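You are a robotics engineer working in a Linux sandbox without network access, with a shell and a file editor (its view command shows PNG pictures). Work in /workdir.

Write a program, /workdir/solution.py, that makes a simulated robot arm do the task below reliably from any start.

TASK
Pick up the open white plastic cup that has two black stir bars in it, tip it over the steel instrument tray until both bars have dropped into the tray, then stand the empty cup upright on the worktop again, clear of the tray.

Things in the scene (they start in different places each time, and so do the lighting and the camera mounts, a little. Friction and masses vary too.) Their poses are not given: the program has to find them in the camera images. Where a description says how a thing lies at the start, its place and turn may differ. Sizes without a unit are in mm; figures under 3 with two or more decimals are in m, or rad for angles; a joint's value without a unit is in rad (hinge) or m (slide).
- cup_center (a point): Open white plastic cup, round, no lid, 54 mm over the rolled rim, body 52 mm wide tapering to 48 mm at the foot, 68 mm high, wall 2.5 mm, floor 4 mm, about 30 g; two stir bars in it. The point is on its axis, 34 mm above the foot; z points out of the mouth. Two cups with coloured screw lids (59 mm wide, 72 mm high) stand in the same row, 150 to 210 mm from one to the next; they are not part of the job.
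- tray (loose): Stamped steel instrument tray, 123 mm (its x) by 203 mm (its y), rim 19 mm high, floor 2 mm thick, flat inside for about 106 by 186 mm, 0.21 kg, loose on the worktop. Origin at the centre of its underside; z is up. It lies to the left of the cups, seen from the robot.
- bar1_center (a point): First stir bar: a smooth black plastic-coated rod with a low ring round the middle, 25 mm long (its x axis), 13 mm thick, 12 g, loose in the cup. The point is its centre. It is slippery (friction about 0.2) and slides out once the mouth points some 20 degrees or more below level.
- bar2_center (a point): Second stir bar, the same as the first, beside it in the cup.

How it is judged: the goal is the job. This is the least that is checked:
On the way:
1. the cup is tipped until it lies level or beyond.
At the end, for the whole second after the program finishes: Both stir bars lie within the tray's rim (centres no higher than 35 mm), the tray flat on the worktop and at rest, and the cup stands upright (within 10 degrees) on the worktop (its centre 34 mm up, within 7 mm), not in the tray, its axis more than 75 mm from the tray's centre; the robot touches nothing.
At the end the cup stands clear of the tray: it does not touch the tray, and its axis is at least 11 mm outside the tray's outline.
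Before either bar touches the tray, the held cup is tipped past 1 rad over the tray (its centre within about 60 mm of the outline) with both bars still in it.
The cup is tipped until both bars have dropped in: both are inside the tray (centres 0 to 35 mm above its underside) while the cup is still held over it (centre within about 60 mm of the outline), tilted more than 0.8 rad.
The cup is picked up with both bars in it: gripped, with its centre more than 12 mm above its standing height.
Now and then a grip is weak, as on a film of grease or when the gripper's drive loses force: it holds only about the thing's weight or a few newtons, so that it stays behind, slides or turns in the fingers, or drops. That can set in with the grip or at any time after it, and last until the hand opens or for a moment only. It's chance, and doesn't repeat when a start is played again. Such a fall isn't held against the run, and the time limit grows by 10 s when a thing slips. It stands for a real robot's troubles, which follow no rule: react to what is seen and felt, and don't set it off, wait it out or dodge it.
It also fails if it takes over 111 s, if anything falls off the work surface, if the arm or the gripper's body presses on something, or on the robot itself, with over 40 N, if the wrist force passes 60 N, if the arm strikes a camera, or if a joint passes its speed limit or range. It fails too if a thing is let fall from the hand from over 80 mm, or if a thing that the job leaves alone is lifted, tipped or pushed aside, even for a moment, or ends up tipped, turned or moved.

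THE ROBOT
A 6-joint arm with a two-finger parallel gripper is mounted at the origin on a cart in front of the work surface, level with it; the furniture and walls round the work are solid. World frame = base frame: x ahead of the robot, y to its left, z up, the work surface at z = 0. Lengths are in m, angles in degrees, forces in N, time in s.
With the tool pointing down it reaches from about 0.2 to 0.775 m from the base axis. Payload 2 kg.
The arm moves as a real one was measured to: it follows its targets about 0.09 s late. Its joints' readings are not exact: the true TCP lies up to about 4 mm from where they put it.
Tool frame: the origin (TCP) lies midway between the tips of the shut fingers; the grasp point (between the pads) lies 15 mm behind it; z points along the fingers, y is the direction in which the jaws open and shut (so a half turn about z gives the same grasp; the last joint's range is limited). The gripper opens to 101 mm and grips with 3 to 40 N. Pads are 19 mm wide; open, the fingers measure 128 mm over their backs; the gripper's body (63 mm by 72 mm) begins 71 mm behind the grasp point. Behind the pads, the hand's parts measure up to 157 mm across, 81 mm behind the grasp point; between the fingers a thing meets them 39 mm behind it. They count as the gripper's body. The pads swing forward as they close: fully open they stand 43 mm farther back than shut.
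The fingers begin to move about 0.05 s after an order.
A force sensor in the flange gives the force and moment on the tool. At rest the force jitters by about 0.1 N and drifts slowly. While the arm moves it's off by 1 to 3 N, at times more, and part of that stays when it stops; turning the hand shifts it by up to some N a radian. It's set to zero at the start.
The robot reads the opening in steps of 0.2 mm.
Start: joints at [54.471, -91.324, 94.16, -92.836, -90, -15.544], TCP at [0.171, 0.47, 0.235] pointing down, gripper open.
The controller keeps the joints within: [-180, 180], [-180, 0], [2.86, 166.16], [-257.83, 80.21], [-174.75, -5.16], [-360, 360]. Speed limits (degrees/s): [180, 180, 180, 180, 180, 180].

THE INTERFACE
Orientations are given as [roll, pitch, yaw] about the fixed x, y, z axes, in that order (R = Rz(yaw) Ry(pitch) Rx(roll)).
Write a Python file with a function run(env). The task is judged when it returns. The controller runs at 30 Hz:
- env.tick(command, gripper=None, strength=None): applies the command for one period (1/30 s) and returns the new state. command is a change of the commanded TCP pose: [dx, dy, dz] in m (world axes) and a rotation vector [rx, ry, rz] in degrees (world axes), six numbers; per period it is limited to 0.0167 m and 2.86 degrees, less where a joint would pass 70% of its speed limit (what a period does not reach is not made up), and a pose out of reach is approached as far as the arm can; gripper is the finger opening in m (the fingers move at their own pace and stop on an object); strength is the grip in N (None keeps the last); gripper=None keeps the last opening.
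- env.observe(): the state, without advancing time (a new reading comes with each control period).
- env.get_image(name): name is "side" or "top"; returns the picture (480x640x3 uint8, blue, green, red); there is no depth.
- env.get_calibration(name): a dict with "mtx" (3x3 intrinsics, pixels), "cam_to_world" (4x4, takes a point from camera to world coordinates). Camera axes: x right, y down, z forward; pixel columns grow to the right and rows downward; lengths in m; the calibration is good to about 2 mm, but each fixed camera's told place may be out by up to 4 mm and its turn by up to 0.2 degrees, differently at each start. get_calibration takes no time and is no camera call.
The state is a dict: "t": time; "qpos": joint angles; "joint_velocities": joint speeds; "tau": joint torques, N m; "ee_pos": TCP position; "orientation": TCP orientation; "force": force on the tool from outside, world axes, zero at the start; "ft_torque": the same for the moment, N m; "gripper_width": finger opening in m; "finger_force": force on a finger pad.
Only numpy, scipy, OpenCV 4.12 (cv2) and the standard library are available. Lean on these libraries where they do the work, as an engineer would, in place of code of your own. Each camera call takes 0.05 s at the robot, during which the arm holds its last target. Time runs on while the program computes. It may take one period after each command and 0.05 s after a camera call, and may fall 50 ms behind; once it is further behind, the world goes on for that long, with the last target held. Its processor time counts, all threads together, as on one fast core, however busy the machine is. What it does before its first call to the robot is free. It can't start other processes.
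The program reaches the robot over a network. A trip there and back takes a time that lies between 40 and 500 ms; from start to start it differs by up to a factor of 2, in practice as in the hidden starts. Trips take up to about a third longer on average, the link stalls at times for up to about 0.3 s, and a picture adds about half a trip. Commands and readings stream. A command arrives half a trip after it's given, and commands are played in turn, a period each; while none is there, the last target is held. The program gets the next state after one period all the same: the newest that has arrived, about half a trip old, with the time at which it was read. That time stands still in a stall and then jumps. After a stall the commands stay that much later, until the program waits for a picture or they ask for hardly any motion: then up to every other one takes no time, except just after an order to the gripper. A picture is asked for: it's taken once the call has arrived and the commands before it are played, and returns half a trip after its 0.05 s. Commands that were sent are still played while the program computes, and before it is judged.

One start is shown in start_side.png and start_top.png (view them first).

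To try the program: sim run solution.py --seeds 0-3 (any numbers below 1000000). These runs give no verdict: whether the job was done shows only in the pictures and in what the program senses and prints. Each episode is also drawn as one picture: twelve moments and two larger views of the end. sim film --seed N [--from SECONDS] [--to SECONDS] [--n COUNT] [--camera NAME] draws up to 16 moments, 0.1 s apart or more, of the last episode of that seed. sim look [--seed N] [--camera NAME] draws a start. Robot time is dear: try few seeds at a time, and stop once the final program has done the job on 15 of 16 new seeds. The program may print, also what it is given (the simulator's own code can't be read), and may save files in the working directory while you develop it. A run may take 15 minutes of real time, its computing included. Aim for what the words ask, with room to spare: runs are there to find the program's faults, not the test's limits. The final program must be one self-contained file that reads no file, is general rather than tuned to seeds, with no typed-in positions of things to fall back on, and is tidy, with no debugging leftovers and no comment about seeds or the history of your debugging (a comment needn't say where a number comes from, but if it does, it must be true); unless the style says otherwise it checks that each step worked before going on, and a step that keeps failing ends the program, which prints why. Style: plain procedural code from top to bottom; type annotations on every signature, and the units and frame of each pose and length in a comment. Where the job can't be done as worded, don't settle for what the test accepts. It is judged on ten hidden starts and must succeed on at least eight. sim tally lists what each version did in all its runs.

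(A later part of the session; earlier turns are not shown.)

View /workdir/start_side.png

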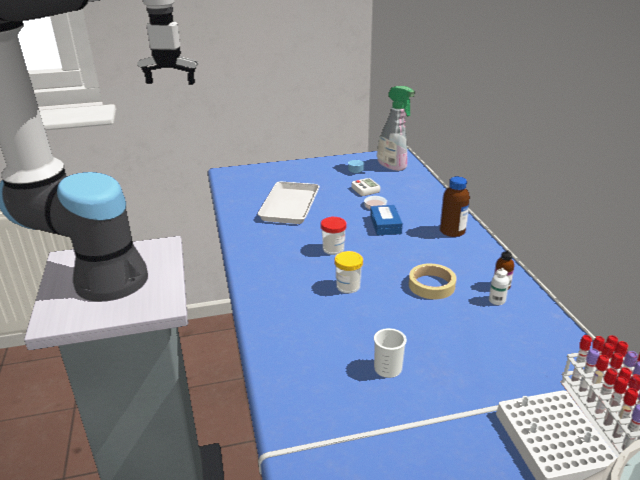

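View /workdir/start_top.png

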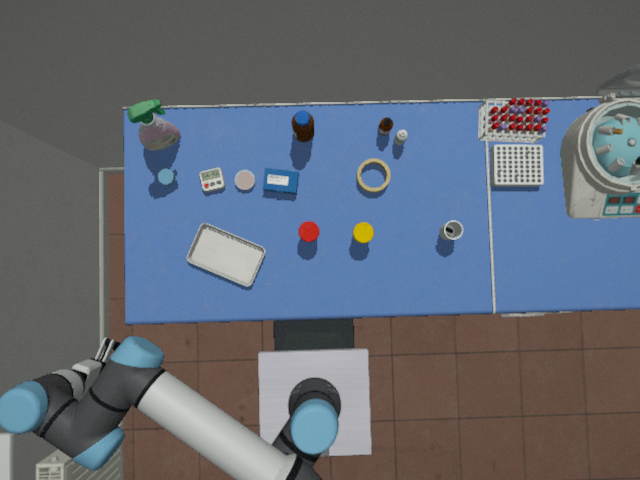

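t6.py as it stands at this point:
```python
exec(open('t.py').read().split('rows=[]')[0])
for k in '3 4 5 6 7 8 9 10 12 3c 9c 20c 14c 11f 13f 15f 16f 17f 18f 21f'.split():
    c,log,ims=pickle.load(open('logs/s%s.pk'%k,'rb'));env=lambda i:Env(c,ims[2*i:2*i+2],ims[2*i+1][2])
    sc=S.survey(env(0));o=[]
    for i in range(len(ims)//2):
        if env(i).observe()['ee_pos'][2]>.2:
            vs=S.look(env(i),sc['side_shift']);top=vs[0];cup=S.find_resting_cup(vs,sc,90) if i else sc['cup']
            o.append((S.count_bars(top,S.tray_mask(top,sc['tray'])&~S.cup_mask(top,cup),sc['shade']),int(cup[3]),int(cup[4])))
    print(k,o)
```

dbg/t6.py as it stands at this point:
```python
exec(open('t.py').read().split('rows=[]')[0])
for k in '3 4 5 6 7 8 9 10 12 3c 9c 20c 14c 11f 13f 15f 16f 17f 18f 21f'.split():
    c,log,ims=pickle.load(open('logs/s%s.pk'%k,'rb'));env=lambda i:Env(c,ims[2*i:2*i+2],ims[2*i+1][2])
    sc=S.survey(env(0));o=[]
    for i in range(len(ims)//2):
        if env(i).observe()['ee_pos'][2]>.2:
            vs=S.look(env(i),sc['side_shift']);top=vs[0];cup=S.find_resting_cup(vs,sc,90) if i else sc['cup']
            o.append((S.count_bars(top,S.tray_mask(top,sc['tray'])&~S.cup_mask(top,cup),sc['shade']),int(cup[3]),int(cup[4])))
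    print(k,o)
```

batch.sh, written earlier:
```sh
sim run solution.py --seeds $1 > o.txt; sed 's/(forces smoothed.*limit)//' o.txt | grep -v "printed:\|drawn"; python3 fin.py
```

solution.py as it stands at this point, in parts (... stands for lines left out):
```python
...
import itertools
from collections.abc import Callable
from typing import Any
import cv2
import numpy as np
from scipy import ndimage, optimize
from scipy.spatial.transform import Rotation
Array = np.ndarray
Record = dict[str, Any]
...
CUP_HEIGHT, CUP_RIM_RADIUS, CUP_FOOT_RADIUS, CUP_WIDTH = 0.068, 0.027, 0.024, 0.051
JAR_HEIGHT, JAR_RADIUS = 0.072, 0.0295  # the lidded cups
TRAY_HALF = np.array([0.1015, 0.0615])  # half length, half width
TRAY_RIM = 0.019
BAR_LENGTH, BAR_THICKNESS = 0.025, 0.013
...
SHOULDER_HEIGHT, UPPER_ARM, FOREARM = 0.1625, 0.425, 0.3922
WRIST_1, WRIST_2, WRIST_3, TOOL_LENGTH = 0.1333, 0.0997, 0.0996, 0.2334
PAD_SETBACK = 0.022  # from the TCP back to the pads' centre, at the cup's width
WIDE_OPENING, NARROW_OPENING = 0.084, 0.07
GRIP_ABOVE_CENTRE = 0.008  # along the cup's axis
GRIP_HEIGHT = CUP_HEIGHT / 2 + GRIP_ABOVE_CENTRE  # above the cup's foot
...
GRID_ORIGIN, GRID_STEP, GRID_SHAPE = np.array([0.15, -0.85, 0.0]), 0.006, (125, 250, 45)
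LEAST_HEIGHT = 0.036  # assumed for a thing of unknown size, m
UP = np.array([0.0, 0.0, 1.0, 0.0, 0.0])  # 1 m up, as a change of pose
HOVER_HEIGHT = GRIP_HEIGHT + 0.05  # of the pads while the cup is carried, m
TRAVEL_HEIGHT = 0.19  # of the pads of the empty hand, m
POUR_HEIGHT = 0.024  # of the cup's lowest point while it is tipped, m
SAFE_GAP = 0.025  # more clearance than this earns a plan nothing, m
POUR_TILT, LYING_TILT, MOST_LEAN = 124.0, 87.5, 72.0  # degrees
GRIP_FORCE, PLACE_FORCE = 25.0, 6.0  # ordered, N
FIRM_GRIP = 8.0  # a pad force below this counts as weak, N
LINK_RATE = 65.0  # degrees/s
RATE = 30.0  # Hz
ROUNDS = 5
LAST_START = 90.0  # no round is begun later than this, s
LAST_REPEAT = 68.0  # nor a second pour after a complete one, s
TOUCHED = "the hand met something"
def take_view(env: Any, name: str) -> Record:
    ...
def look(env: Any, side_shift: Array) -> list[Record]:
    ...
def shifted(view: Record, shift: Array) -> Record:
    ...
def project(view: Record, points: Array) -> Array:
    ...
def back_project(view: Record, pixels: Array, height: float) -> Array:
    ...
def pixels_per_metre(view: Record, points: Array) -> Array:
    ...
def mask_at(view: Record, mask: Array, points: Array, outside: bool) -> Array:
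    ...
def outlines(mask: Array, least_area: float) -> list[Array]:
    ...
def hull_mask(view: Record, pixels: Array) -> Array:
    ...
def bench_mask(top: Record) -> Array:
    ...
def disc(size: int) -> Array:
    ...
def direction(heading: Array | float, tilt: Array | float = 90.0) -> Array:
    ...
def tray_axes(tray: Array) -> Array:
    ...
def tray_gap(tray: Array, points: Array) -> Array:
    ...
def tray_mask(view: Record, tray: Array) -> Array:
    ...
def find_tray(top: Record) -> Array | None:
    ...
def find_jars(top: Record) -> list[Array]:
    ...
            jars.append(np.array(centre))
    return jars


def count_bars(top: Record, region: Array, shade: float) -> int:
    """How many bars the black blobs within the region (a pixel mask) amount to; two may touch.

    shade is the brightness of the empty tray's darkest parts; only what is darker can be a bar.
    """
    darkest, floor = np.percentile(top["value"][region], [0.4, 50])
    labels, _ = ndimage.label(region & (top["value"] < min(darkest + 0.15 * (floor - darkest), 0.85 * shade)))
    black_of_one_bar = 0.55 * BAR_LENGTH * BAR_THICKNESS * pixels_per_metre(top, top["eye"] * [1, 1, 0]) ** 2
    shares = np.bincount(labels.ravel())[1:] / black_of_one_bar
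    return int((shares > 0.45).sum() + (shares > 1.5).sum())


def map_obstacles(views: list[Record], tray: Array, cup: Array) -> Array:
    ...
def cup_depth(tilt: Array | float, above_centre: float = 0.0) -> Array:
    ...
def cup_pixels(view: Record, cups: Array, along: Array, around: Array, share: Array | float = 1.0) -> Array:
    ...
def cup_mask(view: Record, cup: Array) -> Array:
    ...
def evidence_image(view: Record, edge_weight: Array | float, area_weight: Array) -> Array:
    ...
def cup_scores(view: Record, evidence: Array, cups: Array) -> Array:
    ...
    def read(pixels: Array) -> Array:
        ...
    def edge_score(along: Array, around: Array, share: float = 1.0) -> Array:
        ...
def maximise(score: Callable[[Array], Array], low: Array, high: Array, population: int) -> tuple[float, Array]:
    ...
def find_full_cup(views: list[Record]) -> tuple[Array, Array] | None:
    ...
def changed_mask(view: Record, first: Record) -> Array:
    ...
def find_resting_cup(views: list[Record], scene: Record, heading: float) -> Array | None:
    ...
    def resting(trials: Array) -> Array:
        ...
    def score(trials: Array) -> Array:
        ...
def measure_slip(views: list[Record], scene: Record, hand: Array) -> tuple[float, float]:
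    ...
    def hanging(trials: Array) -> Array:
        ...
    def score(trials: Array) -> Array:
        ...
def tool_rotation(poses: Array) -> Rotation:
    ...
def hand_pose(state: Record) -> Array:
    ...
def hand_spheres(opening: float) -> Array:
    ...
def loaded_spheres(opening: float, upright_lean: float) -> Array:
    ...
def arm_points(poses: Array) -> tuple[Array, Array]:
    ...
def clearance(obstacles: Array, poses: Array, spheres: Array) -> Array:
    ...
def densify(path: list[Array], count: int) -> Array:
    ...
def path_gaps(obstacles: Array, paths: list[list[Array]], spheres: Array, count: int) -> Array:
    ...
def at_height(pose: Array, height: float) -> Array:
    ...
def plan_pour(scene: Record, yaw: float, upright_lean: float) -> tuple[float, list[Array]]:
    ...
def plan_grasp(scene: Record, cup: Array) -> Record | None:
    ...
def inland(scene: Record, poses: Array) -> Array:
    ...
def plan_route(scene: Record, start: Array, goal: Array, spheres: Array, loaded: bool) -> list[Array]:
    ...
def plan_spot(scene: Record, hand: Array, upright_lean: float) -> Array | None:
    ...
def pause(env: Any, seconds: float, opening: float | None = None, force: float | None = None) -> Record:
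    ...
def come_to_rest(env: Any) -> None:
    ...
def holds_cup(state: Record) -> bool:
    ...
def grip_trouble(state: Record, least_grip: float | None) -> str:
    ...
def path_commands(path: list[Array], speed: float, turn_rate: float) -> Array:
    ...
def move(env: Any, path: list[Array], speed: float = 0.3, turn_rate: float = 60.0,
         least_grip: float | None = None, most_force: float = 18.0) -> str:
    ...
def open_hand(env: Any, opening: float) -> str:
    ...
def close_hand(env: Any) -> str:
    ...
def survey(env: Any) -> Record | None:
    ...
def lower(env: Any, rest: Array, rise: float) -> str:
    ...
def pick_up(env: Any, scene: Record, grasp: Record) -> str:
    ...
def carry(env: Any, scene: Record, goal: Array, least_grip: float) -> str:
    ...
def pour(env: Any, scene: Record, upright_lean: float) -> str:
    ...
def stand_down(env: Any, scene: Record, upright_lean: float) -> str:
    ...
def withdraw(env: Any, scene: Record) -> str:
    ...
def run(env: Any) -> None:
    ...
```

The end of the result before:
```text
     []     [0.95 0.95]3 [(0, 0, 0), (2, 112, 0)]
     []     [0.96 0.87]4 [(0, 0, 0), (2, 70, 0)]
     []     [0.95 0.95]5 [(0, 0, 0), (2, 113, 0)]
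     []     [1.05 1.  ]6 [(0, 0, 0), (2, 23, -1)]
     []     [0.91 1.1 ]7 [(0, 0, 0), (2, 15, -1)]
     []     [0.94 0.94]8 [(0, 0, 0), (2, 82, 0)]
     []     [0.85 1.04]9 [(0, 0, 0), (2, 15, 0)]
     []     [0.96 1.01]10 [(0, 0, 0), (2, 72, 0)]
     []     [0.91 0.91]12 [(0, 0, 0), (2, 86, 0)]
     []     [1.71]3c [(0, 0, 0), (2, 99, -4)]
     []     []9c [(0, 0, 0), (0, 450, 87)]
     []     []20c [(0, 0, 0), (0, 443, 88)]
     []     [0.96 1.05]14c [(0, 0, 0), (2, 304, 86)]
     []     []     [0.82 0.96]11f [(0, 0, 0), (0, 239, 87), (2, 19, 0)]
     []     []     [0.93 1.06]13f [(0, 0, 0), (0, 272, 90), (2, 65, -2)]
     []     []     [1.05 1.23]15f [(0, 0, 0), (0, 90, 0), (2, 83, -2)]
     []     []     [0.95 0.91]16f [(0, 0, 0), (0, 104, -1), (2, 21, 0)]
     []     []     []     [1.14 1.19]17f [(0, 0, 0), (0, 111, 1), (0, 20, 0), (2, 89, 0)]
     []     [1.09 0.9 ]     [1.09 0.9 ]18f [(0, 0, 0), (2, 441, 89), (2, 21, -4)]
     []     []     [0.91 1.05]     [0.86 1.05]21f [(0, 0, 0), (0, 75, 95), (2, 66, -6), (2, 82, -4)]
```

```bash
cd /workdir; python3 - <<'E'
s=open('solution.py').read()
a='''    labels, _ = ndimage.label(region & (top["value"] < min(darkest + 0.15 * (floor - darkest), 0.85 * shade)))
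'''
assert a in s
s=s.replace(a,'''    if darkest > 0.7 * shade:
        return 0
'''+a).replace("only what is darker can be a bar","only what is much darker is a bar")
open('solution.py','w').write(s)
E
python3 t6.py; bash batch.sh 300-305
```

View /workdir/m.png

```text
3 [(0, 0, 0), (2, 112, 0)]
4 [(0, 0, 0), (2, 70, 0)]
5 [(0, 0, 0), (2, 113, 0)]
6 [(0, 0, 0), (2, 23, -1)]
7 [(0, 0, 0), (2, 15, -1)]
8 [(0, 0, 0), (2, 82, 0)]
9 [(0, 0, 0), (2, 15, 0)]
10 [(0, 0, 0), (2, 72, 0)]
12 [(0, 0, 0), (2, 86, 0)]
3c [(0, 0, 0), (0, 99, -4)]
9c [(0, 0, 0), (0, 450, 87)]
20c [(0, 0, 0), (0, 443, 88)]
14c [(0, 0, 0), (2, 304, 86)]
11f [(0, 0, 0), (0, 239, 87), (2, 19, 0)]
13f [(0, 0, 0), (0, 272, 90), (2, 65, -2)]
15f [(0, 0, 0), (0, 90, 0), (2, 83, -2)]
16f [(0, 0, 0), (0, 104, -1), (2, 21, 0)]
17f [(0, 0, 0), (0, 111, 1), (0, 20, 0), (2, 89, 0)]
18f [(0, 0, 0), (2, 441, 89), (2, 21, -4)]
21f [(0, 0, 0), (0, 75, 95), (2, 66, -6), (2, 82, -4)]
seed 300: ran (42.02 s, 2.77 s of it while the program computed)
  peaks : {'wrist_N': 10.83, 'joint_speed': 0.39}
    Done: both bars are in the tray, and the cup stands 38 mm from it.
seed 301: ran (45.58 s, 2.87 s of it while the program computed)
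  peaks : {'wrist_N': 10.33, 'joint_speed': 0.58}
    Setback: the grip is not firm; gripping again.
    Done: both bars are in the tray, and the cup stands 39 mm from it.
seed 302: ran (43.12 s, 2.47 s of it while the program computed)
  peaks : {'wrist_N': 13.77, 'joint_speed': 0.47}
    Done: both bars are in the tray, and the cup stands 42 mm from it.
seed 303: ran (43.06 s, 2.83 s of it while the program computed)
  peaks : {'wrist_N': 10.89, 'joint_speed': 0.35}
    Done: both bars are in the tray, and the cup stands 56 mm from it.
seed 304: ran (44.86 s, 2.92 s of it while the program computed)
  peaks : {'wrist_N': 12.82, 'joint_speed': 0.4}
    Done: both bars are in the tray, and the cup stands 43 mm from it.
seed 305: ran (49.23 s, 2.67 s of it while the program computed)
  peaks : {'wrist_N': 9.41, 'joint_speed': 0.37}
    Setback: the grip is not firm; gripping again.
    Done: both bars are in the tray, and the cup stands 46 mm from it.
6 run
```

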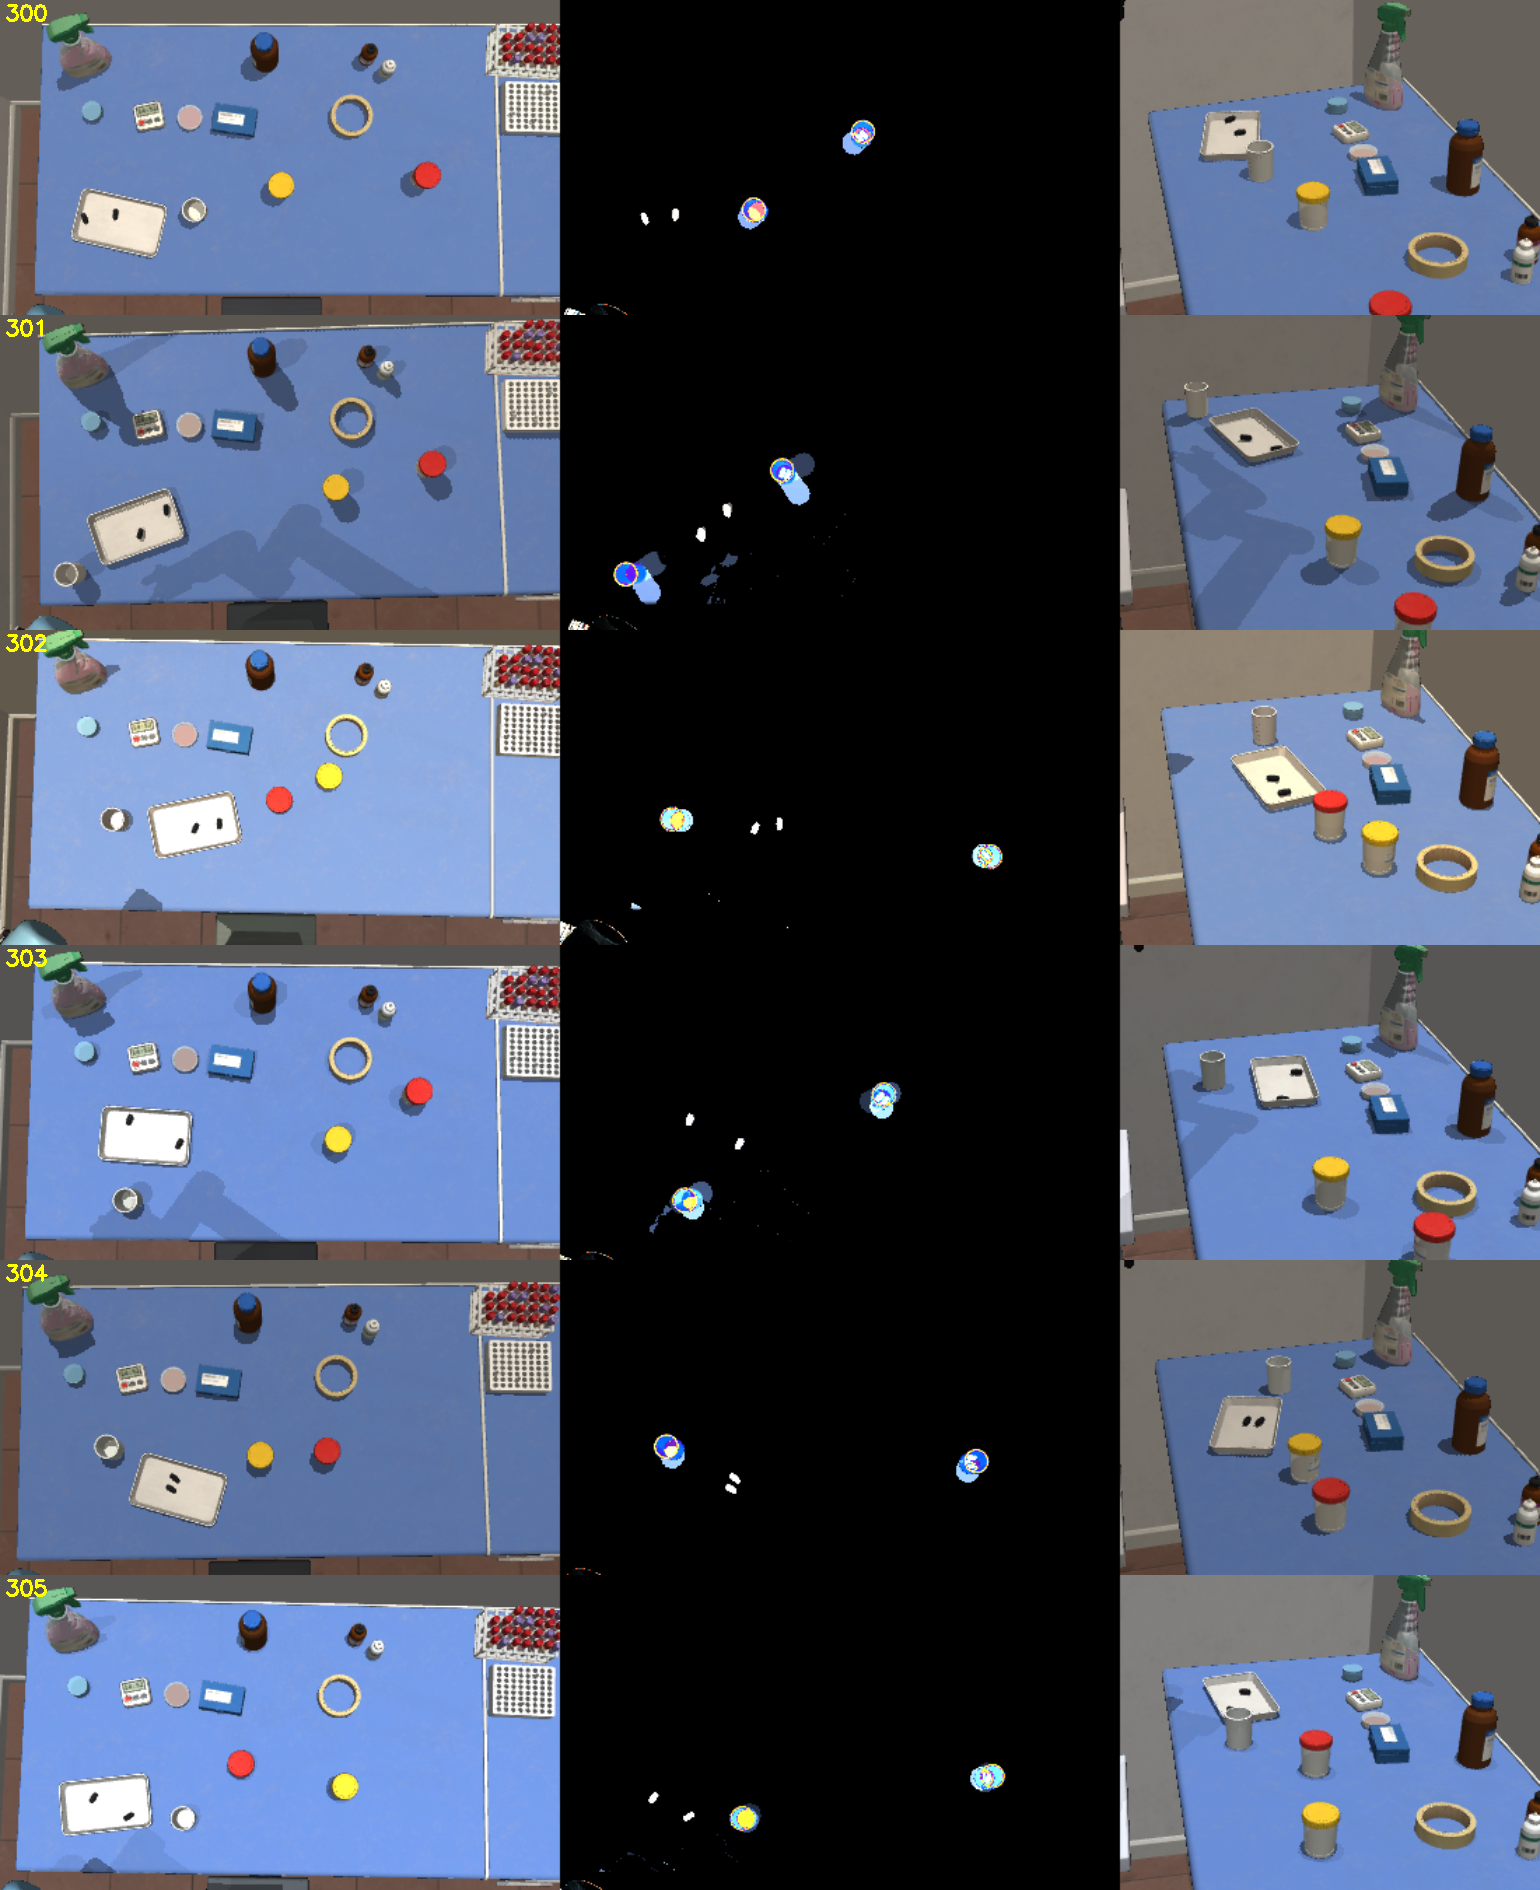

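```bash
cd /workdir; bash batch.sh 306-310; cp m.png m1.png; bash batch.sh 311-315; sim tally | tail -5
```

View /workdir/m1.png

View /workdir/m.png

```text
seed 306: ran (38.48 s, 2.92 s of it while the program computed)
  peaks : {'wrist_N': 11.18, 'joint_speed': 0.34}
    Done: both bars are in the tray, and the cup stands 47 mm from it.
seed 307: ran (43.9 s, 2.88 s of it while the program computed)
  peaks : {'wrist_N': 12.98, 'joint_speed': 0.33}
    Done: both bars are in the tray, and the cup stands 73 mm from it.
seed 308: ran (45.5 s, 2.55 s of it while the program computed)
  peaks : {'wrist_N': 16.59, 'joint_speed': 0.42}
    Done: both bars are in the tray, and the cup stands 43 mm from it.
seed 309: ran (44.94 s, 2.82 s of it while the program computed)
  peaks : {'wrist_N': 13.75, 'joint_speed': 0.42}
    Done: both bars are in the tray, and the cup stands 34 mm from it.
seed 310: ran (48.38 s, 2.74 s of it while the program computed)
  peaks : {'wrist_N': 11.43, 'joint_speed': 0.46}
    Done: both bars are in the tray, and the cup stands 64 mm from it.
5 run
seed 311: ran (45.85 s, 3.07 s of it while the program computed)
  peaks : {'wrist_N': 9.68, 'joint_speed': 0.56}
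    Done: both bars are in the tray, and the cup stands 44 mm from it.
seed 312: ran (42.31 s, 2.81 s of it while the program computed)
  peaks : {'wrist_N': 10.48, 'joint_speed': 0.41}
    Done: both bars are in the tray, and the cup stands 64 mm from it.
seed 313: ran (45.33 s, 2.51 s of it while the program computed)
  peaks : {'wrist_N': 11.68, 'joint_speed': 0.34}
    Done: both bars are in the tray, and the cup stands 36 mm from it.
seed 314: ran (43.35 s, 2.73 s of it while the program computed)
  peaks : {'wrist_N': 10.02, 'joint_speed': 0.42}
    Done: both bars are in the tray, and the cup stands 43 mm from it.
seed 315: ran (41.69 s, 2.69 s of it while the program computed)
  peaks : {'wrist_N': 11.18, 'joint_speed': 0.42}
    Done: both bars are in the tray, and the cup stands 41 mm from it.
5 run
version 16, solution.py: 4 runs, on seeds 100-103; peak wrist force 14 N, highest fall 17 mm, largest shift of a thing to be left alone 0 mm
version 17, solution.py: 16 runs, on seeds 200-215; peak wrist force 13 N, highest fall 20 mm, largest shift of a thing to be left alone 0 mm
version 18, dev.py: 1 runs, on seeds 17; peak wrist force 12 N, highest fall 31 mm, largest shift of a thing to be left alone 0 mm
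version 19, dev.py: 1 runs, on seeds 21; peak wrist force 9 N, highest fall 11 mm, largest shift of a thing to be left alone 0 mm
version 20, solution.py as it stands: 16 runs, on seeds 300-315; peak wrist force 17 N, highest fall 24 mm, largest shift of a thing to be left alone 0 mm
```

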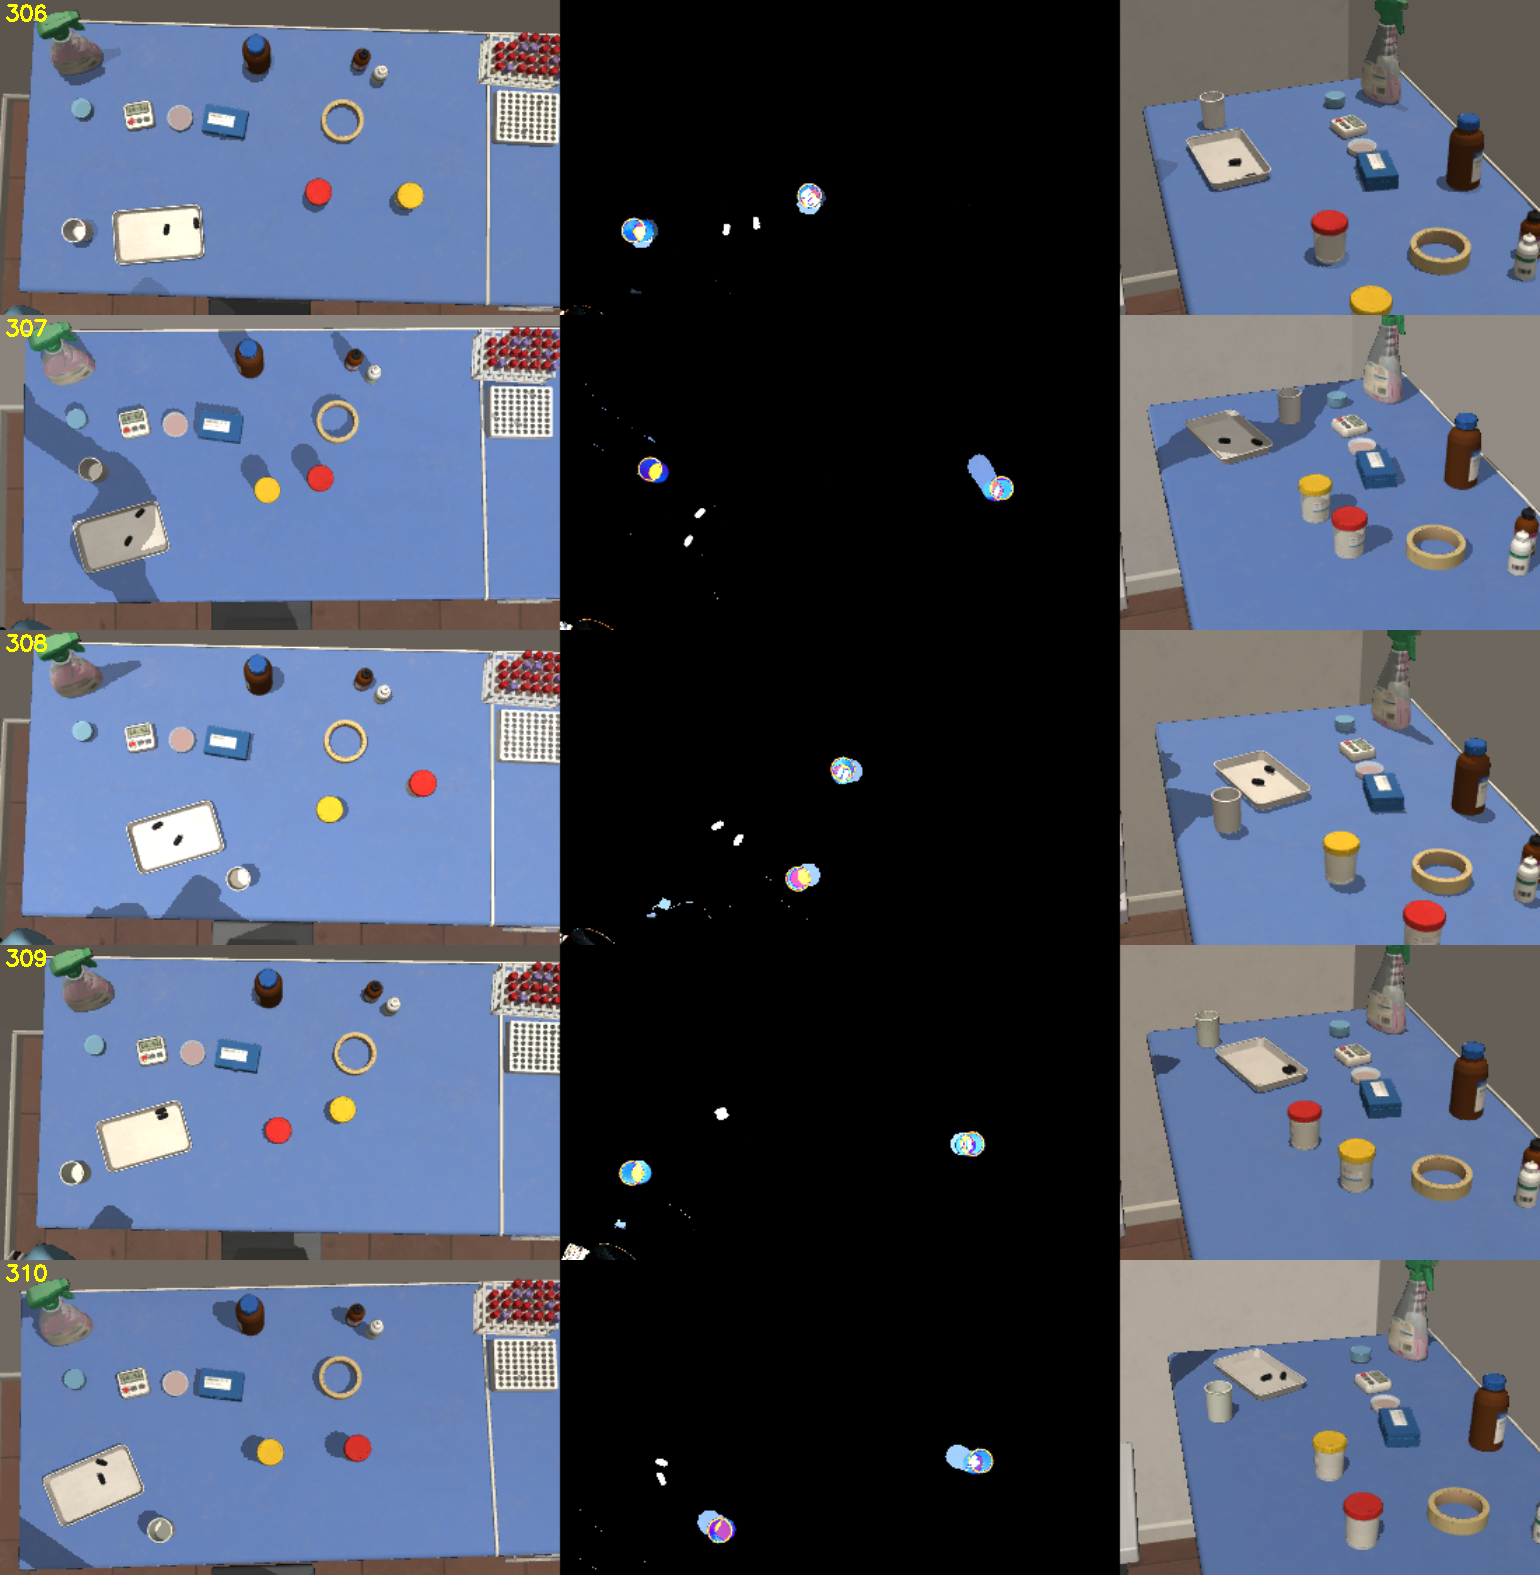

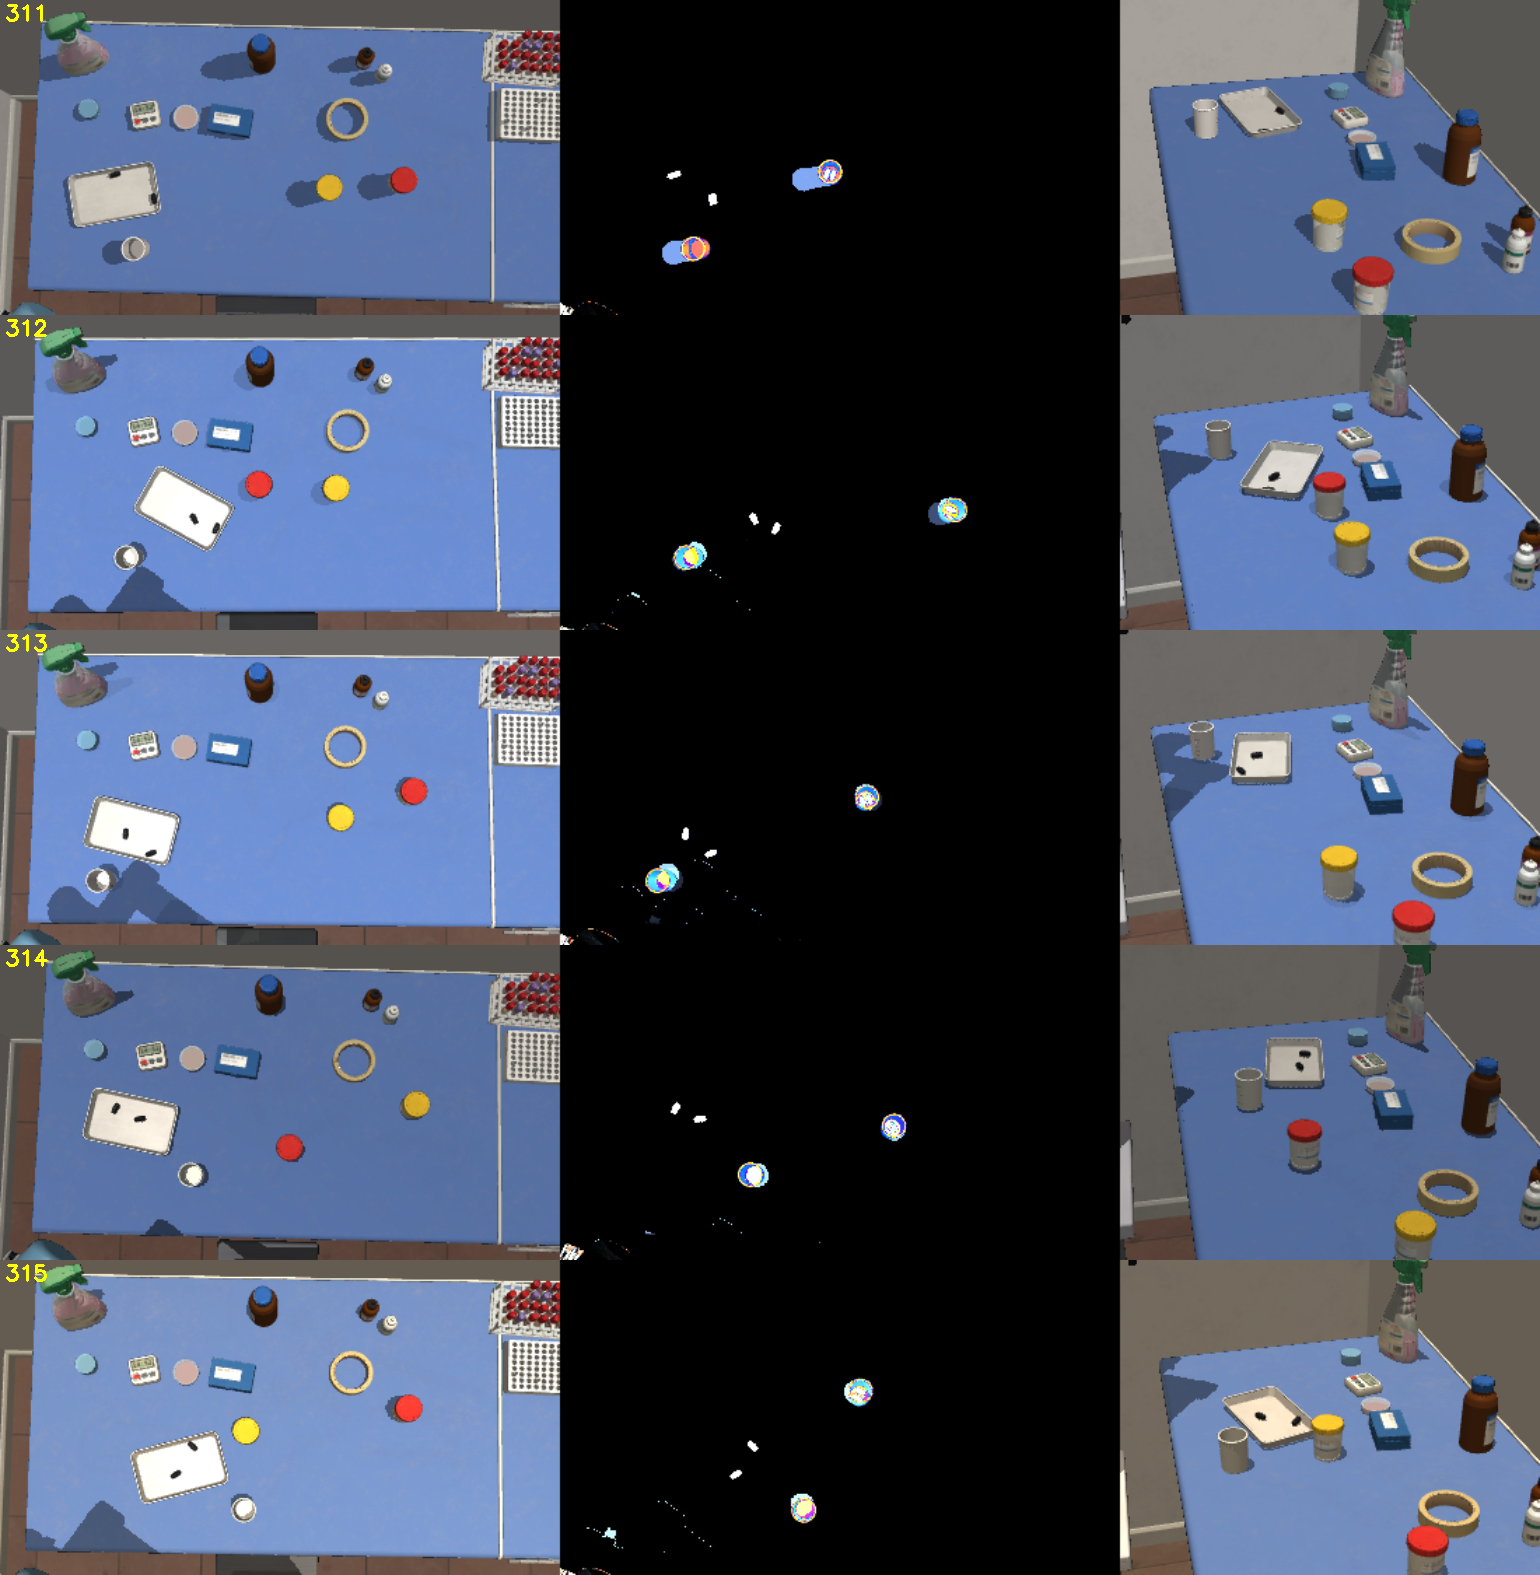

